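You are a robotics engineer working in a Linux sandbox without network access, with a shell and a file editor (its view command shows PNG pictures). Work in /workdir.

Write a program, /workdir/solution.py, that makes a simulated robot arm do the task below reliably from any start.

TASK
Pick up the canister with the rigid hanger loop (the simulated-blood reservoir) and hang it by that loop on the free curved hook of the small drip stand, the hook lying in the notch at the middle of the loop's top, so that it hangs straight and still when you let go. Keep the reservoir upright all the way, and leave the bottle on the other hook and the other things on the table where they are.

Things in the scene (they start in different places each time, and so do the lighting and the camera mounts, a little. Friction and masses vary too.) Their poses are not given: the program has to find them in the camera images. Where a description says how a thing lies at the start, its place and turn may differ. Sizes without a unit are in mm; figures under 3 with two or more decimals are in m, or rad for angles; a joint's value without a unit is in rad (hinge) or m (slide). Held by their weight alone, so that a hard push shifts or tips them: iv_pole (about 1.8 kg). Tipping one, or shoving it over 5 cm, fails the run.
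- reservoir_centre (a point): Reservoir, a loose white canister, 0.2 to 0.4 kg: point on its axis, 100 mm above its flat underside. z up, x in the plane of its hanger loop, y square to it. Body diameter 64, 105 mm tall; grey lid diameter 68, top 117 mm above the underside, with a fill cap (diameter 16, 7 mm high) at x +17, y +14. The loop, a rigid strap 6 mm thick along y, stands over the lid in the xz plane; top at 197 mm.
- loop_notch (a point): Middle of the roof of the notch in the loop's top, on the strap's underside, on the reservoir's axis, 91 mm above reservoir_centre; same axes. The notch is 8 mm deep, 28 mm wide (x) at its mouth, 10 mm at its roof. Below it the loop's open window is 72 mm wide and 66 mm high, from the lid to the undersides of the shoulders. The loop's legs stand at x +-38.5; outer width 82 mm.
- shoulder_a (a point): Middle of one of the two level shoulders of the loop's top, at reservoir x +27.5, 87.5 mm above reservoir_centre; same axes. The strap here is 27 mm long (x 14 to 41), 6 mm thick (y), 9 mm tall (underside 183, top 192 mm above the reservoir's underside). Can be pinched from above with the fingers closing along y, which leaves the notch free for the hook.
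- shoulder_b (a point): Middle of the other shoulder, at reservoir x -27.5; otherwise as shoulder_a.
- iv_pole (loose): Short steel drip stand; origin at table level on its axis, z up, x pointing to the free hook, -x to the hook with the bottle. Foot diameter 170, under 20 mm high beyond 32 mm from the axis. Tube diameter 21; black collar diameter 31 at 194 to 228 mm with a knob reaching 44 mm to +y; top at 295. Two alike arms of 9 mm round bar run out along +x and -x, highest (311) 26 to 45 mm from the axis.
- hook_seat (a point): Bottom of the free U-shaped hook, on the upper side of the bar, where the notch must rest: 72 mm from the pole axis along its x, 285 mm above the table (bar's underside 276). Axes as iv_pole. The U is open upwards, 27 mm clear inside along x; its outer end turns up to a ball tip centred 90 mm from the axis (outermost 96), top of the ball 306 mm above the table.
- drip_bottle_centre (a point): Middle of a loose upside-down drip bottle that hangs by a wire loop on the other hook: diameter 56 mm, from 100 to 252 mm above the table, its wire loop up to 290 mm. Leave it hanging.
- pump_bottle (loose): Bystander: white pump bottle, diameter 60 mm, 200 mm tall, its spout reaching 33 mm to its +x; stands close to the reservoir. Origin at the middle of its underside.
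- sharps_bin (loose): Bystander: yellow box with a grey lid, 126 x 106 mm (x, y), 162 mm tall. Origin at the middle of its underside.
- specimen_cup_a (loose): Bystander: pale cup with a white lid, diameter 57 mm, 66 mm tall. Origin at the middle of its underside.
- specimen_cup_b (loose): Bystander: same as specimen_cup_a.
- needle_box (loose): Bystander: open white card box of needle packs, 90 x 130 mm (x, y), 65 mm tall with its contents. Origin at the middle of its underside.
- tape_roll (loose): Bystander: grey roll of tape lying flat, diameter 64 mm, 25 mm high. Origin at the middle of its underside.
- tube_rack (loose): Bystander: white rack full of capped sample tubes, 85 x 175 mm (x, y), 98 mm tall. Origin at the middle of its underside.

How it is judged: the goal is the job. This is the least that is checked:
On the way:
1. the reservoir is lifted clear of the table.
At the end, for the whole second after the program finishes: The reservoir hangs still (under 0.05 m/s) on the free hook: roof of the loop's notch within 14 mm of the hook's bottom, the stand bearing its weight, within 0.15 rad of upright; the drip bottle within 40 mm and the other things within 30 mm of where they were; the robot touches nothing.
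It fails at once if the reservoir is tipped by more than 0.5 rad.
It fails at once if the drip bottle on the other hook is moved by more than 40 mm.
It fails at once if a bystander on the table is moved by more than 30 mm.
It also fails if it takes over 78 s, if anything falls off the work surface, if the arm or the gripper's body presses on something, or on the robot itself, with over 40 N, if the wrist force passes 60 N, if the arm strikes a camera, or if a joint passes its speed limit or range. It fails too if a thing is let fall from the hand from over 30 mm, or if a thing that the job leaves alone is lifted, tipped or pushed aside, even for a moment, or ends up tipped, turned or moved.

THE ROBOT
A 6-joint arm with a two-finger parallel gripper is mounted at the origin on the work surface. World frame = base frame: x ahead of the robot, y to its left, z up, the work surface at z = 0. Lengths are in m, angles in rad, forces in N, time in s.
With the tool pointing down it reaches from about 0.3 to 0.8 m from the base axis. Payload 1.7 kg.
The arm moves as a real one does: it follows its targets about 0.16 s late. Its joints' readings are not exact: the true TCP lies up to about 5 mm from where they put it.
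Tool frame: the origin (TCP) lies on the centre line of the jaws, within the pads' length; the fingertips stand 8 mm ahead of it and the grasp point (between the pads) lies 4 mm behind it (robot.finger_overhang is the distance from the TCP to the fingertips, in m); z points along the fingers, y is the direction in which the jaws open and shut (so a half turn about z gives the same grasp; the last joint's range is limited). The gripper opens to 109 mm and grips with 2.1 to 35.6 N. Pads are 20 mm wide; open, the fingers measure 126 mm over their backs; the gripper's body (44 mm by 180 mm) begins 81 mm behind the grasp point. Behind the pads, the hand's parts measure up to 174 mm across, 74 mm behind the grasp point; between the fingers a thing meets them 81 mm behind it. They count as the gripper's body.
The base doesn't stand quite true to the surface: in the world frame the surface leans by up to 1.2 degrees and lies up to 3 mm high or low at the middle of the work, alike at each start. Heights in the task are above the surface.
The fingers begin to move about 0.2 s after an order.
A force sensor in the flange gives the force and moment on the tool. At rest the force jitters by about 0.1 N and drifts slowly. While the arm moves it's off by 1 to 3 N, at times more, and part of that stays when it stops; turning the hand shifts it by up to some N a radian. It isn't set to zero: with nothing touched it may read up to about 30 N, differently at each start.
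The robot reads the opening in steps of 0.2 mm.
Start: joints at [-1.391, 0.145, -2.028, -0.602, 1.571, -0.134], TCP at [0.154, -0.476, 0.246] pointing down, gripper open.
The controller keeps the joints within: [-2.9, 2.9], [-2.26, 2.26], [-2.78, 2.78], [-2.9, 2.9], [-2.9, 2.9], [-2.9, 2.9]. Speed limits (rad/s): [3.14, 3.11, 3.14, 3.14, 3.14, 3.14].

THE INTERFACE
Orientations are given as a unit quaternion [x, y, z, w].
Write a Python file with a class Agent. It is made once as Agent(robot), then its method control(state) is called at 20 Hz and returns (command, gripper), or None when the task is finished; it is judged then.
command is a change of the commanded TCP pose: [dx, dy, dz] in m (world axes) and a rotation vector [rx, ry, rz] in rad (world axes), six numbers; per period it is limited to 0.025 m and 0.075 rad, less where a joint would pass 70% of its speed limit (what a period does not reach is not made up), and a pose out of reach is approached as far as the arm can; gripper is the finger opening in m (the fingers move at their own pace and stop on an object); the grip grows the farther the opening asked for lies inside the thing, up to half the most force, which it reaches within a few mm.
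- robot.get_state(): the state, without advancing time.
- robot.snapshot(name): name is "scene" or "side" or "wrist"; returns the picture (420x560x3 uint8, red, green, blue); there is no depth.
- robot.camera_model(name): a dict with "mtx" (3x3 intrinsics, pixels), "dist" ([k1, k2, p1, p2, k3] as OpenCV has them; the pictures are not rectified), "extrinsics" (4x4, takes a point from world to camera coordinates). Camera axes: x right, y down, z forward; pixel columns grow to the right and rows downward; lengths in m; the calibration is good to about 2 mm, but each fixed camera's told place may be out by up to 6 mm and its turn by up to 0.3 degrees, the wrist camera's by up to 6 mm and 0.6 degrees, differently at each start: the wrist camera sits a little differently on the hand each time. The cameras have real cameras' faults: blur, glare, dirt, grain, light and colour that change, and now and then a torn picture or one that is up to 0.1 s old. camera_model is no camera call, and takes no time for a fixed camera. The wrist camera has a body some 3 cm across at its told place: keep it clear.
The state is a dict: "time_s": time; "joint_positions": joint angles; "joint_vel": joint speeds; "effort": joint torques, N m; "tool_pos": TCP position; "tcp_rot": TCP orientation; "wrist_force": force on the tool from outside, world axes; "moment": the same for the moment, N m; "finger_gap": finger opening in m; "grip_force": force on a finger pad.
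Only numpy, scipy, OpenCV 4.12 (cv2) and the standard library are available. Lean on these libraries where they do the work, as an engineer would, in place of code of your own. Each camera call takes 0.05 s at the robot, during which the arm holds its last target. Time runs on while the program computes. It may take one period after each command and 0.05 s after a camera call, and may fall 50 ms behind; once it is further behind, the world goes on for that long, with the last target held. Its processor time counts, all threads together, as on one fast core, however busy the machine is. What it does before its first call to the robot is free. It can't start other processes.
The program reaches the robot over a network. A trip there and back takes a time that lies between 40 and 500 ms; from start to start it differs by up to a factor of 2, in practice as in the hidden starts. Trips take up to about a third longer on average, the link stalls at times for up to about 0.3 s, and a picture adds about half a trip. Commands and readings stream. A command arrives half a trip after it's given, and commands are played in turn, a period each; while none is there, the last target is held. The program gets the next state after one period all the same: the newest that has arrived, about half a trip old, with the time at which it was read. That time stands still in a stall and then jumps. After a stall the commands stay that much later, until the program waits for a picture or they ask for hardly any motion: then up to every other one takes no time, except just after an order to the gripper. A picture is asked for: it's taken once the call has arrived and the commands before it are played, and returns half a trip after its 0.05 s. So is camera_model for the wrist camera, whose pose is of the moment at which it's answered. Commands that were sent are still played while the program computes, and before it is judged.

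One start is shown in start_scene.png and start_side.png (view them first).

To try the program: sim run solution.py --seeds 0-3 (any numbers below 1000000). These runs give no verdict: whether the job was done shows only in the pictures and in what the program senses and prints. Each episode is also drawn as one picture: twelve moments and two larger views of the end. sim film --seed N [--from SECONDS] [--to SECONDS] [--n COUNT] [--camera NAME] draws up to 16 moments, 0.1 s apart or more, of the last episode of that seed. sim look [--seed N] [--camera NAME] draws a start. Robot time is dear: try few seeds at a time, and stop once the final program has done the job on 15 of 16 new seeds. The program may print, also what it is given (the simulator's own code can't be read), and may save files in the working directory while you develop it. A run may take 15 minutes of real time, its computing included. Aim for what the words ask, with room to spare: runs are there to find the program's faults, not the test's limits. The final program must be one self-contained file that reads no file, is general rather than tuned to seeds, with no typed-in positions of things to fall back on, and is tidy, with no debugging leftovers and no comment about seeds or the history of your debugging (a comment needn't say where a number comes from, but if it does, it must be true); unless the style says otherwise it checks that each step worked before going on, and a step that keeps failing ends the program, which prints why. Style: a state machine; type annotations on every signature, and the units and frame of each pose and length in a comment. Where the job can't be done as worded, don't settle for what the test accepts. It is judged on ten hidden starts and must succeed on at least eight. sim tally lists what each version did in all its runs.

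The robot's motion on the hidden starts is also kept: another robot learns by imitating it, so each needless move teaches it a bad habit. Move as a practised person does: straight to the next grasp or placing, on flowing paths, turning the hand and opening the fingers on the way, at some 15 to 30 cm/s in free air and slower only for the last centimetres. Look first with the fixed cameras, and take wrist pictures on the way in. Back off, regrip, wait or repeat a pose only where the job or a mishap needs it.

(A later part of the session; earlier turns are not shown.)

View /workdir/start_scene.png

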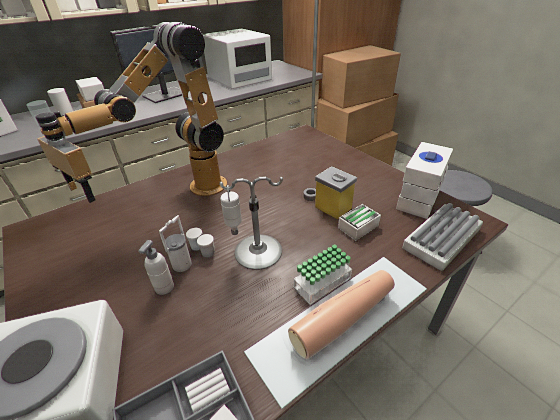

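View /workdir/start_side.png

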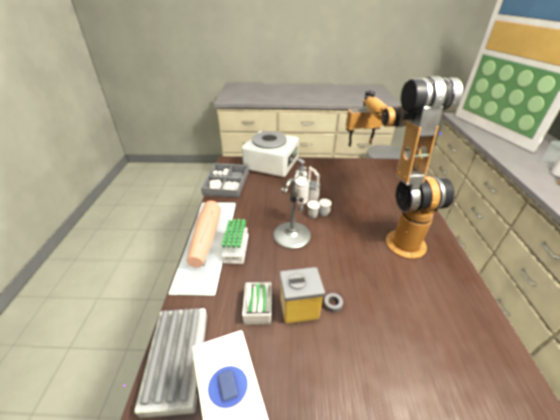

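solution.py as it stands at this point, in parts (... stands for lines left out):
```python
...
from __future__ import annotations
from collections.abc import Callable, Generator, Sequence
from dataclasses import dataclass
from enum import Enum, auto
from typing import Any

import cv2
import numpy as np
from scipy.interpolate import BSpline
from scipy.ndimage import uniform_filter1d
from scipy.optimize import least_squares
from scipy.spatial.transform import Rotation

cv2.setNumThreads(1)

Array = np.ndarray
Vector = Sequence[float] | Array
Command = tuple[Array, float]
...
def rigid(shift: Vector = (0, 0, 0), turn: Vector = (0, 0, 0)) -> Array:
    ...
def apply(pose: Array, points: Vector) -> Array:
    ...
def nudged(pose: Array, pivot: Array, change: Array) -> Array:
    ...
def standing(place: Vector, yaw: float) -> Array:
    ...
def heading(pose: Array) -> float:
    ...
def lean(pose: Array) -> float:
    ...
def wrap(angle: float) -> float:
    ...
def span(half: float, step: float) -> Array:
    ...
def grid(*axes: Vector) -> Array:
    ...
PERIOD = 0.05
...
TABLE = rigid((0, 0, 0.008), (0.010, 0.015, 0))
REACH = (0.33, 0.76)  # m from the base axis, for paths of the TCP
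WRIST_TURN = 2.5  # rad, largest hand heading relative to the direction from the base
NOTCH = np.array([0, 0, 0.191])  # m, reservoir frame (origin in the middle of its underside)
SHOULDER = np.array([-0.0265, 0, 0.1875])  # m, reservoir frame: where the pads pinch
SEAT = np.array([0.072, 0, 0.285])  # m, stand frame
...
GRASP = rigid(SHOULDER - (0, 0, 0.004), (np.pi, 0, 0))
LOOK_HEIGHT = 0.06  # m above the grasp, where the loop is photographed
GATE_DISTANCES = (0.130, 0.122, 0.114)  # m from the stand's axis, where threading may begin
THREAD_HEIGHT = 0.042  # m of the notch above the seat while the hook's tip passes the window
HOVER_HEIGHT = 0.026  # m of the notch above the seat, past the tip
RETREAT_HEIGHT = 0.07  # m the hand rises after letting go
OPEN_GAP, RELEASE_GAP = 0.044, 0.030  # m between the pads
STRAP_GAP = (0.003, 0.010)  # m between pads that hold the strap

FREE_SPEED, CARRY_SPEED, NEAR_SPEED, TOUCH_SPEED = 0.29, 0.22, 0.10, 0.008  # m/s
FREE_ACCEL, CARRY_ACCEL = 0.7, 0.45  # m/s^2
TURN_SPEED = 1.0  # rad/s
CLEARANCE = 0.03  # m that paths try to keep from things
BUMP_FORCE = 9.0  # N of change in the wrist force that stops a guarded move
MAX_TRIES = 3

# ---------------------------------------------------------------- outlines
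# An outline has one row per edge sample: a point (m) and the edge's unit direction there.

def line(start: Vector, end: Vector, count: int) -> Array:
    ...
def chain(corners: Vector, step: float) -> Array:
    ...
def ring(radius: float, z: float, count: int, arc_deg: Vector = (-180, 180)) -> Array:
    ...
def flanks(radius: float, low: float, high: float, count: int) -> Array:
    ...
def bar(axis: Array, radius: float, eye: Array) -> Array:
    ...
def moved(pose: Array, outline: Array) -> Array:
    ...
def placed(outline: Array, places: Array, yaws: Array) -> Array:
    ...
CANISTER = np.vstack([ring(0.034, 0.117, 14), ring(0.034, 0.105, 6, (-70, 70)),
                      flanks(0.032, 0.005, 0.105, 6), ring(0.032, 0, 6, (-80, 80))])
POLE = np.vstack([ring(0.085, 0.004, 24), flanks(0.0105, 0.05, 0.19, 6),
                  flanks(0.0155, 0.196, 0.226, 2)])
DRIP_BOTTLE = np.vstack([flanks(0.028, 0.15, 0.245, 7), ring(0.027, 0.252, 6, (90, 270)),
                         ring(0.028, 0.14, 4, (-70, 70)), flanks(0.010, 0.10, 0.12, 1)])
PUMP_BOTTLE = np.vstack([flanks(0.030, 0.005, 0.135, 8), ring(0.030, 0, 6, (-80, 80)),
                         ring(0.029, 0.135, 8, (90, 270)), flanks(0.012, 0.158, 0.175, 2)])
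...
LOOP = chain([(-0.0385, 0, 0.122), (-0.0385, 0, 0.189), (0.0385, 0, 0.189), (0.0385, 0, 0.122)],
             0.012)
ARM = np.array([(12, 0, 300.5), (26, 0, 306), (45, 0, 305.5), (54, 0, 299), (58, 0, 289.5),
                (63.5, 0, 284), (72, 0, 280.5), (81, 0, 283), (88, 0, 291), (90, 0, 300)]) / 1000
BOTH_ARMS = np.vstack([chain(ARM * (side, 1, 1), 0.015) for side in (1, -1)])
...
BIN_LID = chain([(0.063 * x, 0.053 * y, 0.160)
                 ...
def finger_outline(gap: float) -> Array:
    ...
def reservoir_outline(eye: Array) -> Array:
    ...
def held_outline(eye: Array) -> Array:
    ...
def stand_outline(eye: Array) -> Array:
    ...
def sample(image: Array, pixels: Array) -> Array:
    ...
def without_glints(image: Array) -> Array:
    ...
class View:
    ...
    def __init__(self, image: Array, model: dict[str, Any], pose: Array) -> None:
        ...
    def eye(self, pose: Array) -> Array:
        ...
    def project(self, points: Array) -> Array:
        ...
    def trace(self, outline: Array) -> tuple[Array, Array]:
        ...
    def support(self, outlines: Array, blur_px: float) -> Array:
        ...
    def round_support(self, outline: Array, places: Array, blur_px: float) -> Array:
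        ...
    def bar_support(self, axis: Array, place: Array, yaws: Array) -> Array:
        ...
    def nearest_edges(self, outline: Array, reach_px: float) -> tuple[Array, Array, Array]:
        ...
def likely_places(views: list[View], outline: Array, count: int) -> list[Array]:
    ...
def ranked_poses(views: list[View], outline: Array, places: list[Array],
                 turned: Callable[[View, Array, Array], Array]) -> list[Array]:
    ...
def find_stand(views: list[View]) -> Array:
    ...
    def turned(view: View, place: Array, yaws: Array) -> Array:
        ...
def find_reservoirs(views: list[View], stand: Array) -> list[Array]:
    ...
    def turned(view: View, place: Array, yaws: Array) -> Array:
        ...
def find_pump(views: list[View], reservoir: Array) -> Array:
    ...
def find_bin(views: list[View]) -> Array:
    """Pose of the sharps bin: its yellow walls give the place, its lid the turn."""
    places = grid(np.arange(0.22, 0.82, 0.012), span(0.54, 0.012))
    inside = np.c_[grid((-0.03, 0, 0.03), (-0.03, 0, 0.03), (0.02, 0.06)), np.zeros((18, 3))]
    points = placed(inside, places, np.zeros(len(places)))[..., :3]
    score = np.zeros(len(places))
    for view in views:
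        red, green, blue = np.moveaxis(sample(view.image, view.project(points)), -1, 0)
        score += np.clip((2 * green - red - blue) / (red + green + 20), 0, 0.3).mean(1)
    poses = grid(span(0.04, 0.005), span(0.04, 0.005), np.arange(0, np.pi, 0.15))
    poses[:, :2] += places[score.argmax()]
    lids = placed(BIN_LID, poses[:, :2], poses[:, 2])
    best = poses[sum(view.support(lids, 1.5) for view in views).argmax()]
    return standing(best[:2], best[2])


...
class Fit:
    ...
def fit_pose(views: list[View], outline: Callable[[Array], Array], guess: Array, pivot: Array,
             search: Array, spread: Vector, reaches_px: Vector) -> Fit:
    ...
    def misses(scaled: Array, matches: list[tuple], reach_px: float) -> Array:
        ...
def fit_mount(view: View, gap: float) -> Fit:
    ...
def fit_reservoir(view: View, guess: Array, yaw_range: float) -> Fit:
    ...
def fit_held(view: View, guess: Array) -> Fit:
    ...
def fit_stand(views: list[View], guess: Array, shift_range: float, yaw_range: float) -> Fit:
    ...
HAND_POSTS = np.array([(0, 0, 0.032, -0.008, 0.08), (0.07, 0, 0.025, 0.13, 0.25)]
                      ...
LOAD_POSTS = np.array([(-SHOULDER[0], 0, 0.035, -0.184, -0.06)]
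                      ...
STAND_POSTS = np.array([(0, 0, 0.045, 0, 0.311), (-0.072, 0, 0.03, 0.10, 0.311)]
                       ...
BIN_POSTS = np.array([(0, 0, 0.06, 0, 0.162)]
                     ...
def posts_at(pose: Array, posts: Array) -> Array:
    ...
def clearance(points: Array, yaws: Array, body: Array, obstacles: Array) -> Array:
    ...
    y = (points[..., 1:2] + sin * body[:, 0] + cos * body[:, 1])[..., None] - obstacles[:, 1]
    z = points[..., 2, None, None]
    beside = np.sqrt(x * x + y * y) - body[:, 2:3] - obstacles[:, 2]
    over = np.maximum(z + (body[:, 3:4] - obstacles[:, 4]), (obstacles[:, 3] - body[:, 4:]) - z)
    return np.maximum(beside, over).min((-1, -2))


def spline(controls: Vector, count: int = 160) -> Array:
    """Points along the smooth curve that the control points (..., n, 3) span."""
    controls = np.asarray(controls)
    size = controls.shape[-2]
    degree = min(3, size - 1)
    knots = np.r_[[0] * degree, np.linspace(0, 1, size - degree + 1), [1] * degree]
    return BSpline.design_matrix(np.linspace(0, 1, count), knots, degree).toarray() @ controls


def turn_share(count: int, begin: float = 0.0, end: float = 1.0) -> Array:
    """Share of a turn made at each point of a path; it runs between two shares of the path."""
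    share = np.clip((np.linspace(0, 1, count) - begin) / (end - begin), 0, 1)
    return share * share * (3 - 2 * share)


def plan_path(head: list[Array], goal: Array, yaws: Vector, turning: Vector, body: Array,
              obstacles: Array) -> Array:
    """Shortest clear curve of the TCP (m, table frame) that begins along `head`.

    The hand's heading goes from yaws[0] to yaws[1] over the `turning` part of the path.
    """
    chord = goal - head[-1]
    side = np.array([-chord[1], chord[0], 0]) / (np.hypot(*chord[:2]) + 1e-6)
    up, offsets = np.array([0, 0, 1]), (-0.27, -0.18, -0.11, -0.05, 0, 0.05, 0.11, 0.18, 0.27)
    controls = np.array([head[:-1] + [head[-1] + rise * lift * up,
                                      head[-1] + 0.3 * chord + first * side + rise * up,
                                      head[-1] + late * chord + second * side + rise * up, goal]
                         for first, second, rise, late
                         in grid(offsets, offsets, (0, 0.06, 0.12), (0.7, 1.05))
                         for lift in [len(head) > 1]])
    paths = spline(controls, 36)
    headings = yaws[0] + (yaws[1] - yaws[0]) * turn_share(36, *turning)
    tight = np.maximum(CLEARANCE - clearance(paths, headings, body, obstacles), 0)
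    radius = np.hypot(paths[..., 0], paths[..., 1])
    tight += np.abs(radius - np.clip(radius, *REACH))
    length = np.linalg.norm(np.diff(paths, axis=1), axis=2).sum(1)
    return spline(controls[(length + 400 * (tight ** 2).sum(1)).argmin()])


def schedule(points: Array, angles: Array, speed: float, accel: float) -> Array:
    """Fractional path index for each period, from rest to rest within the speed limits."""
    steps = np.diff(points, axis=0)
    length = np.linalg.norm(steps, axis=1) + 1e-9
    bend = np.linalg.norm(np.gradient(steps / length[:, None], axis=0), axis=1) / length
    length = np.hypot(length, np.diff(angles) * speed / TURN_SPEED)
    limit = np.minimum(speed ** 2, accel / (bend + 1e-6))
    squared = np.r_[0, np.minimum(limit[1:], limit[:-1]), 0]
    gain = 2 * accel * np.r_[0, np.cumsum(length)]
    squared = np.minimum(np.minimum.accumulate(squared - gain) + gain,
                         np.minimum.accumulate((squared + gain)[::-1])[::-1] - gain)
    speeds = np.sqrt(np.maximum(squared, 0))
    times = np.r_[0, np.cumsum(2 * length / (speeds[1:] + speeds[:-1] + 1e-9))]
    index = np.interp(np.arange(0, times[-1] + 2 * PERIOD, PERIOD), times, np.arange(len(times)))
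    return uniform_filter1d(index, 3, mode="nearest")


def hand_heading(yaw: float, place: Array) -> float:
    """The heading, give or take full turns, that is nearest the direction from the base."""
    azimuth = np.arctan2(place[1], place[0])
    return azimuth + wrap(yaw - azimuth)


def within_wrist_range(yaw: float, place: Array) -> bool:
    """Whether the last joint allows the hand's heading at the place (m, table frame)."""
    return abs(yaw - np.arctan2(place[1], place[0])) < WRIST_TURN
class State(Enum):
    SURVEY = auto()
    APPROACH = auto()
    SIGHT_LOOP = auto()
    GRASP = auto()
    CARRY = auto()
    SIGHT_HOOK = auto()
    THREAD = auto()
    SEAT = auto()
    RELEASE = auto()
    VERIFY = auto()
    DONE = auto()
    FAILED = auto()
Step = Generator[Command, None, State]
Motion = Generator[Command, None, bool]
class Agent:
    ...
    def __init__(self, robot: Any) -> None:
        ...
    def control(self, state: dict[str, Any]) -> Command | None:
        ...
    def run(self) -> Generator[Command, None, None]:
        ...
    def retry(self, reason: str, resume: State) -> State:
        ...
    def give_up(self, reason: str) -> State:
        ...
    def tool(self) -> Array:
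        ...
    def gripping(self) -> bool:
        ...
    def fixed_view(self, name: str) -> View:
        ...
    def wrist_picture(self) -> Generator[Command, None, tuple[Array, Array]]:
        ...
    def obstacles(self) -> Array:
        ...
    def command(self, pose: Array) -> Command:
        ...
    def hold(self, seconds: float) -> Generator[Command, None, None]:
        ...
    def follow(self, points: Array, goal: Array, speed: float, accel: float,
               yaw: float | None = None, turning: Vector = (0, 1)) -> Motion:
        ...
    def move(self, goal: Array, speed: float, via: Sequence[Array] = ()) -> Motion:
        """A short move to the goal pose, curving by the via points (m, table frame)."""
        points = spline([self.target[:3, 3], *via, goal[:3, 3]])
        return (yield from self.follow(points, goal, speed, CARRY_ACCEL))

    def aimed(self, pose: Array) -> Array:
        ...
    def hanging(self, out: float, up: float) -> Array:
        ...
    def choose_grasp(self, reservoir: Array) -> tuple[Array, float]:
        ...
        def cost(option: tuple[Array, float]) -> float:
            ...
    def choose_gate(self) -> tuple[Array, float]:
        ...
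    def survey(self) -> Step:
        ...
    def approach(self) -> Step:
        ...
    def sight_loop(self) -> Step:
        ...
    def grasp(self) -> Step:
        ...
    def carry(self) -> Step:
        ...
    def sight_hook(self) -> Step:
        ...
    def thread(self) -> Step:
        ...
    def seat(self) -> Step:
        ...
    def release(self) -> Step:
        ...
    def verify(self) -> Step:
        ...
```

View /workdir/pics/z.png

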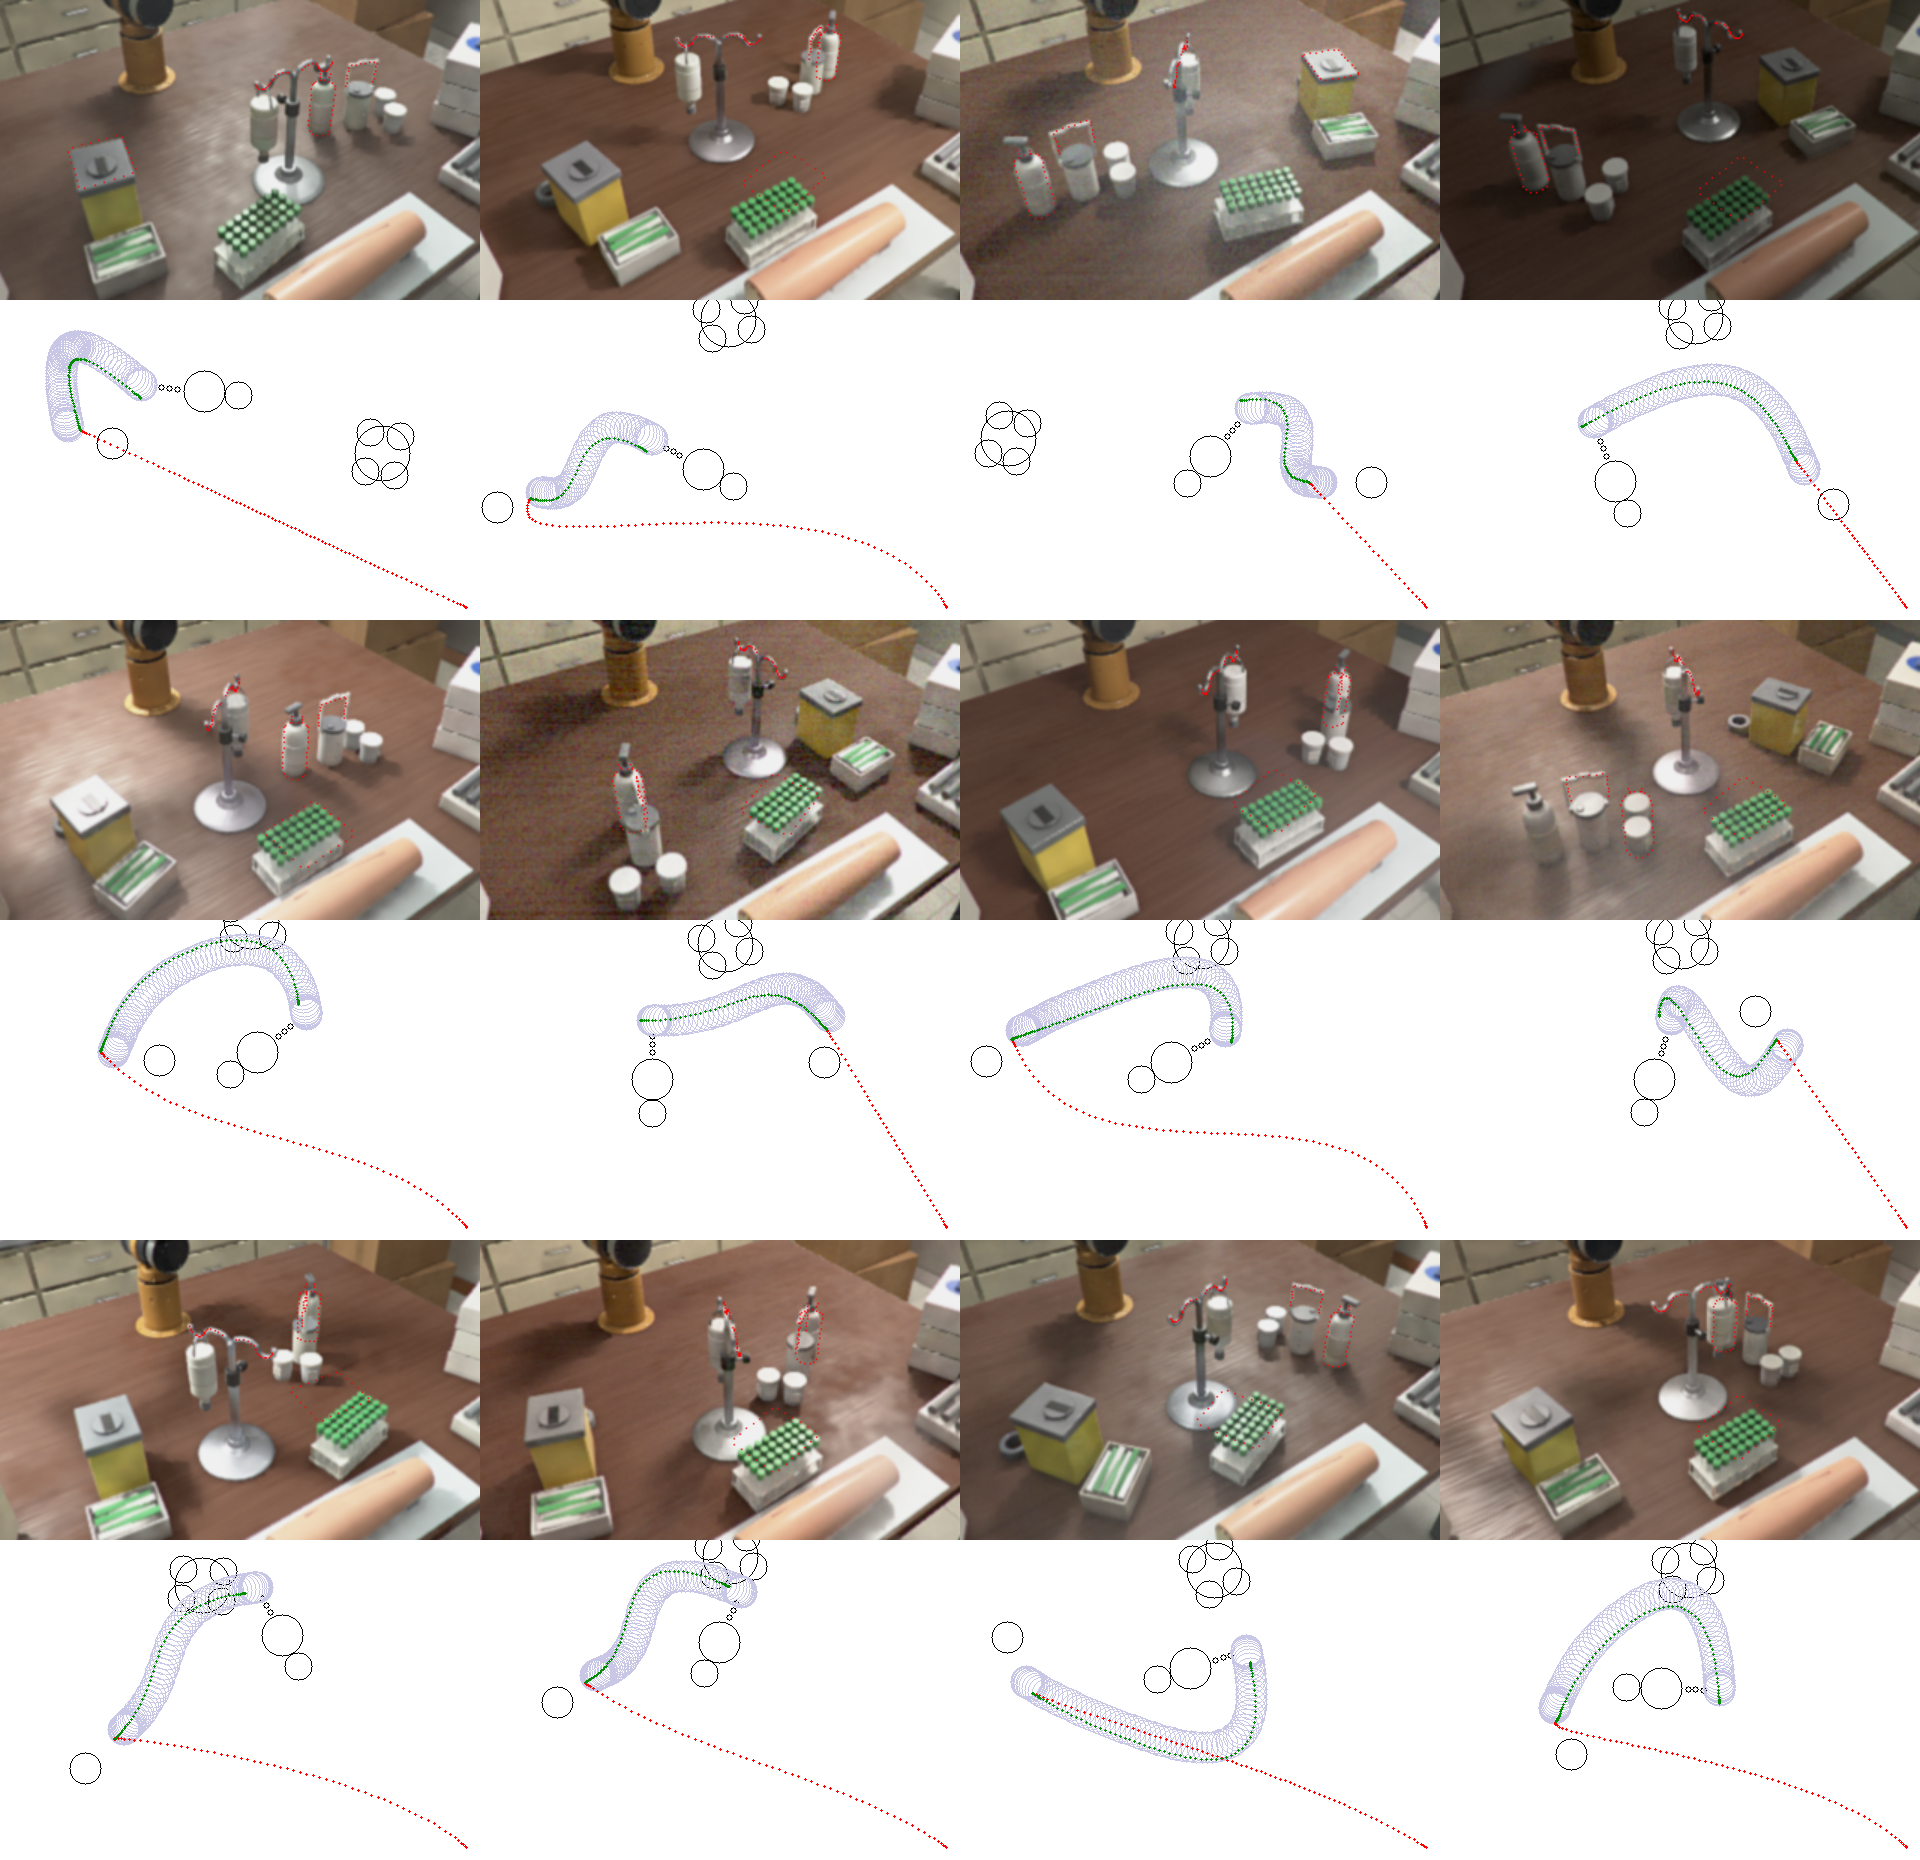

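```bash
cd /workdir; cat > ed.py <<'E'
import re
def sub(a,b):
    s=open('solution.py').read(); assert s.count(a)==1,(s.count(a),a); open('solution.py','w').write(s.replace(a,b))
def between(a,b,new):
    s=open('solution.py').read(); i=s.index(a); j=s.index(b,i+1) if b else len(s); open('solution.py','w').write(s[:i]+new+s[j:])
E
python3 - <<'E'
from ed import *
sub("        score += np.clip((2 * green - red - blue) / (red + green + 20), 0, 0.3).mean(1)\n",
"        yellow = np.minimum(red, green) - blue - np.abs(red - green)\n        score += np.clip(yellow / (green + 10), 0, 0.3).mean(1)\n")
sub("import least_squares","import least_squares, minimize")
between("def spline(","def turn_share",'''def spline_basis(size: int, count: int = 160) -> Array:
    """Matrix that takes `size` control points to `count` points on the smooth curve they span."""
    degree = min(3, size - 1)
    knots = np.r_[[0] * degree, np.linspace(0, 1, size - degree + 1), [1] * degree]
    return BSpline.design_matrix(np.linspace(0, 1, count), knots, degree).toarray()


''')
between("def plan_path(","def schedule",'''def plan_path(head: list[Array], goal: Array, yaws: Vector, turning: Vector, body: Array,
              obstacles: Array) -> Array:
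    """A short, smooth and clear curve of the TCP (m, table frame) that begins along `head`.

    The hand's heading goes from yaws[0] to yaws[1] over the `turning` part of the path.
    """
    count, chord = 48, goal - head[-1]
    side = np.array([-chord[1], chord[0], 0]) / (np.hypot(*chord[:2]) + 1e-6)
    straight = np.array(head + [head[-1] + share * chord for share in (1 / 3, 2 / 3, 1)])
    basis = spline_basis(len(straight), count)
    headings = yaws[0] + (yaws[1] - yaws[0]) * turn_share(count, *turning)
    ends = np.array([head[0], goal])
    room_at_ends = clearance(ends, np.array(yaws), body, obstacles)

    def controls(shapes: Array) -> Array:
        """Each shape moves the two middle control points aside, up and along, and the head's top."""
        points = np.tile(straight, (len(shapes), 1, 1))
        points[:, -3:-1] += (shapes[:, 0:2, None] * side + np.abs(shapes[:, 2:4, None]) * (0, 0, 1)
                             + shapes[:, 4:6, None] * np.cross(side, (0, 0, 1)))
        if len(head) > 1:
            points[:, -4, 2] += np.abs(shapes[:, 6])
        return points

    def cost(shapes: Array) -> Array:
        points = controls(np.atleast_2d(shapes))
        paths = basis @ points
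        from_ends = np.linalg.norm(paths[:, :, None] - ends, axis=-1)
        wanted = np.minimum((room_at_ends + 0.2 * from_ends).min(-1), CLEARANCE)
        tight = np.maximum(wanted - clearance(paths, headings, body, obstacles), 0)
        radius = np.hypot(paths[..., 0], paths[..., 1])
        tight += np.abs(radius - np.clip(radius, *REACH))
        length = np.linalg.norm(np.diff(paths, axis=1), axis=2).sum(1)
        bending = (np.diff(points, 2, axis=1) ** 2).sum((1, 2))
        return np.squeeze(length + 0.5 * bending + 600 * (tight ** 2).sum(1))

    asides = span(0.3, 0.1)
    shapes = grid(asides, asides, (0, 0.08, 0.16), [0], (0, 0.12))[:, [0, 1, 2, 2, 3, 4, 2]]
    first = shapes[cost(shapes).argmin()]
    simplex = first + np.vstack([np.zeros(7), 0.04 * np.eye(7)])
    best = minimize(cost, first, method="Nelder-Mead",
                    options={"initial_simplex": simplex, "maxfev": 250}).x
    return spline_basis(len(straight)) @ controls(best[None])[0]


''')
sub("points = spline([self.target[:3, 3], *via, goal[:3, 3]])","points = spline_basis(len(via) + 2) @ [self.target[:3, 3], *via, goal[:3, 3]]")
sub("CLEARANCE = 0.03 ","CLEARANCE = 0.035 ")
E
OPENBLAS_NUM_THREADS=1 python3 t3.py 0 12
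```

View /workdir/pics/z.png

```text
data/g00_1009.pkl 0.48 0.07 T 4.7 4.5 clr 0.035 0.016 zmax 0.24 0.32 yaw [-1.257  1.257 -0.105] pump [-0.099  0.006] bin 0.394
data/g01_1010.pkl 0.35 0.05 T 3.9 3.5 clr 0.034 0.016 zmax 0.37 0.32 yaw [-1.257 -1.047 -0.524] pump [-0.096  0.018] bin 0.368
data/g02_1008.pkl 0.38 0.06 T 1.9 2.8 clr 0.036 0.016 zmax 0.24 0.32 yaw [-1.257 -1.606 -2.269] pump [0.104 0.004] bin 0.423
data/g03_1011.pkl 0.40 0.06 T 2.4 4.0 clr 0.036 0.014 zmax 0.24 0.33 yaw [-1.257 -2.374 -1.222] pump [ 0.093 -0.007] bin 0.216
data/g04_1346.pkl 0.35 0.06 T 3.5 5.2 clr 0.034 0.008 zmax 0.28 0.49 yaw [-1.257 -1.676 -2.478] pump [ 0.097 -0.006] bin 0.291
data/g05_1607.pkl 0.42 0.08 T 2.5 3.9 clr 0.035 0.016 zmax 0.24 0.32 yaw [-1.257 -0.279 -1.571] pump [-0.096 -0.015] bin 0.207
data/g06_1613.pkl 0.42 0.07 T 4.0 4.0 clr 0.032 0.016 zmax 0.39 0.32 yaw [-1.257 -0.838  0.524] pump [-0.096  0.001] bin 0.424
data/g07_1610.pkl 0.42 0.09 T 2.4 3.5 clr 0.035 0.016 zmax 0.24 0.35 yaw [-1.257 -2.025 -1.85 ] pump [-0.091  0.031] bin 0.281
data/g08_1883.pkl 0.41 0.07 T 3.2 3.2 clr 0.035 0.016 zmax 0.24 0.32 yaw [-1.257 -0.768 -1.082] pump [-0.113  0.002] bin 0.247
data/g09_2200.pkl 0.36 0.07 T 3.5 3.6 clr 0.034 0.016 zmax 0.28 0.32 yaw [-1.257 -0.977 -1.99 ] pump [-0.098 -0.002] bin 0.350
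data/g10_2258.pkl 0.39 0.06 T 4.2 4.1 clr 0.034 0.016 zmax 0.3 0.32 yaw [-1.257  0.489  0.314] pump [ 0.1   -0.008] bin 0.325
data/g11_2261.pkl 0.41 0.06 T 3.8 3.6 clr 0.029 0.016 zmax 0.35 0.32 yaw [-1.257  0.209 -0.035] pump [-0.101 -0.015] bin 0.370
```

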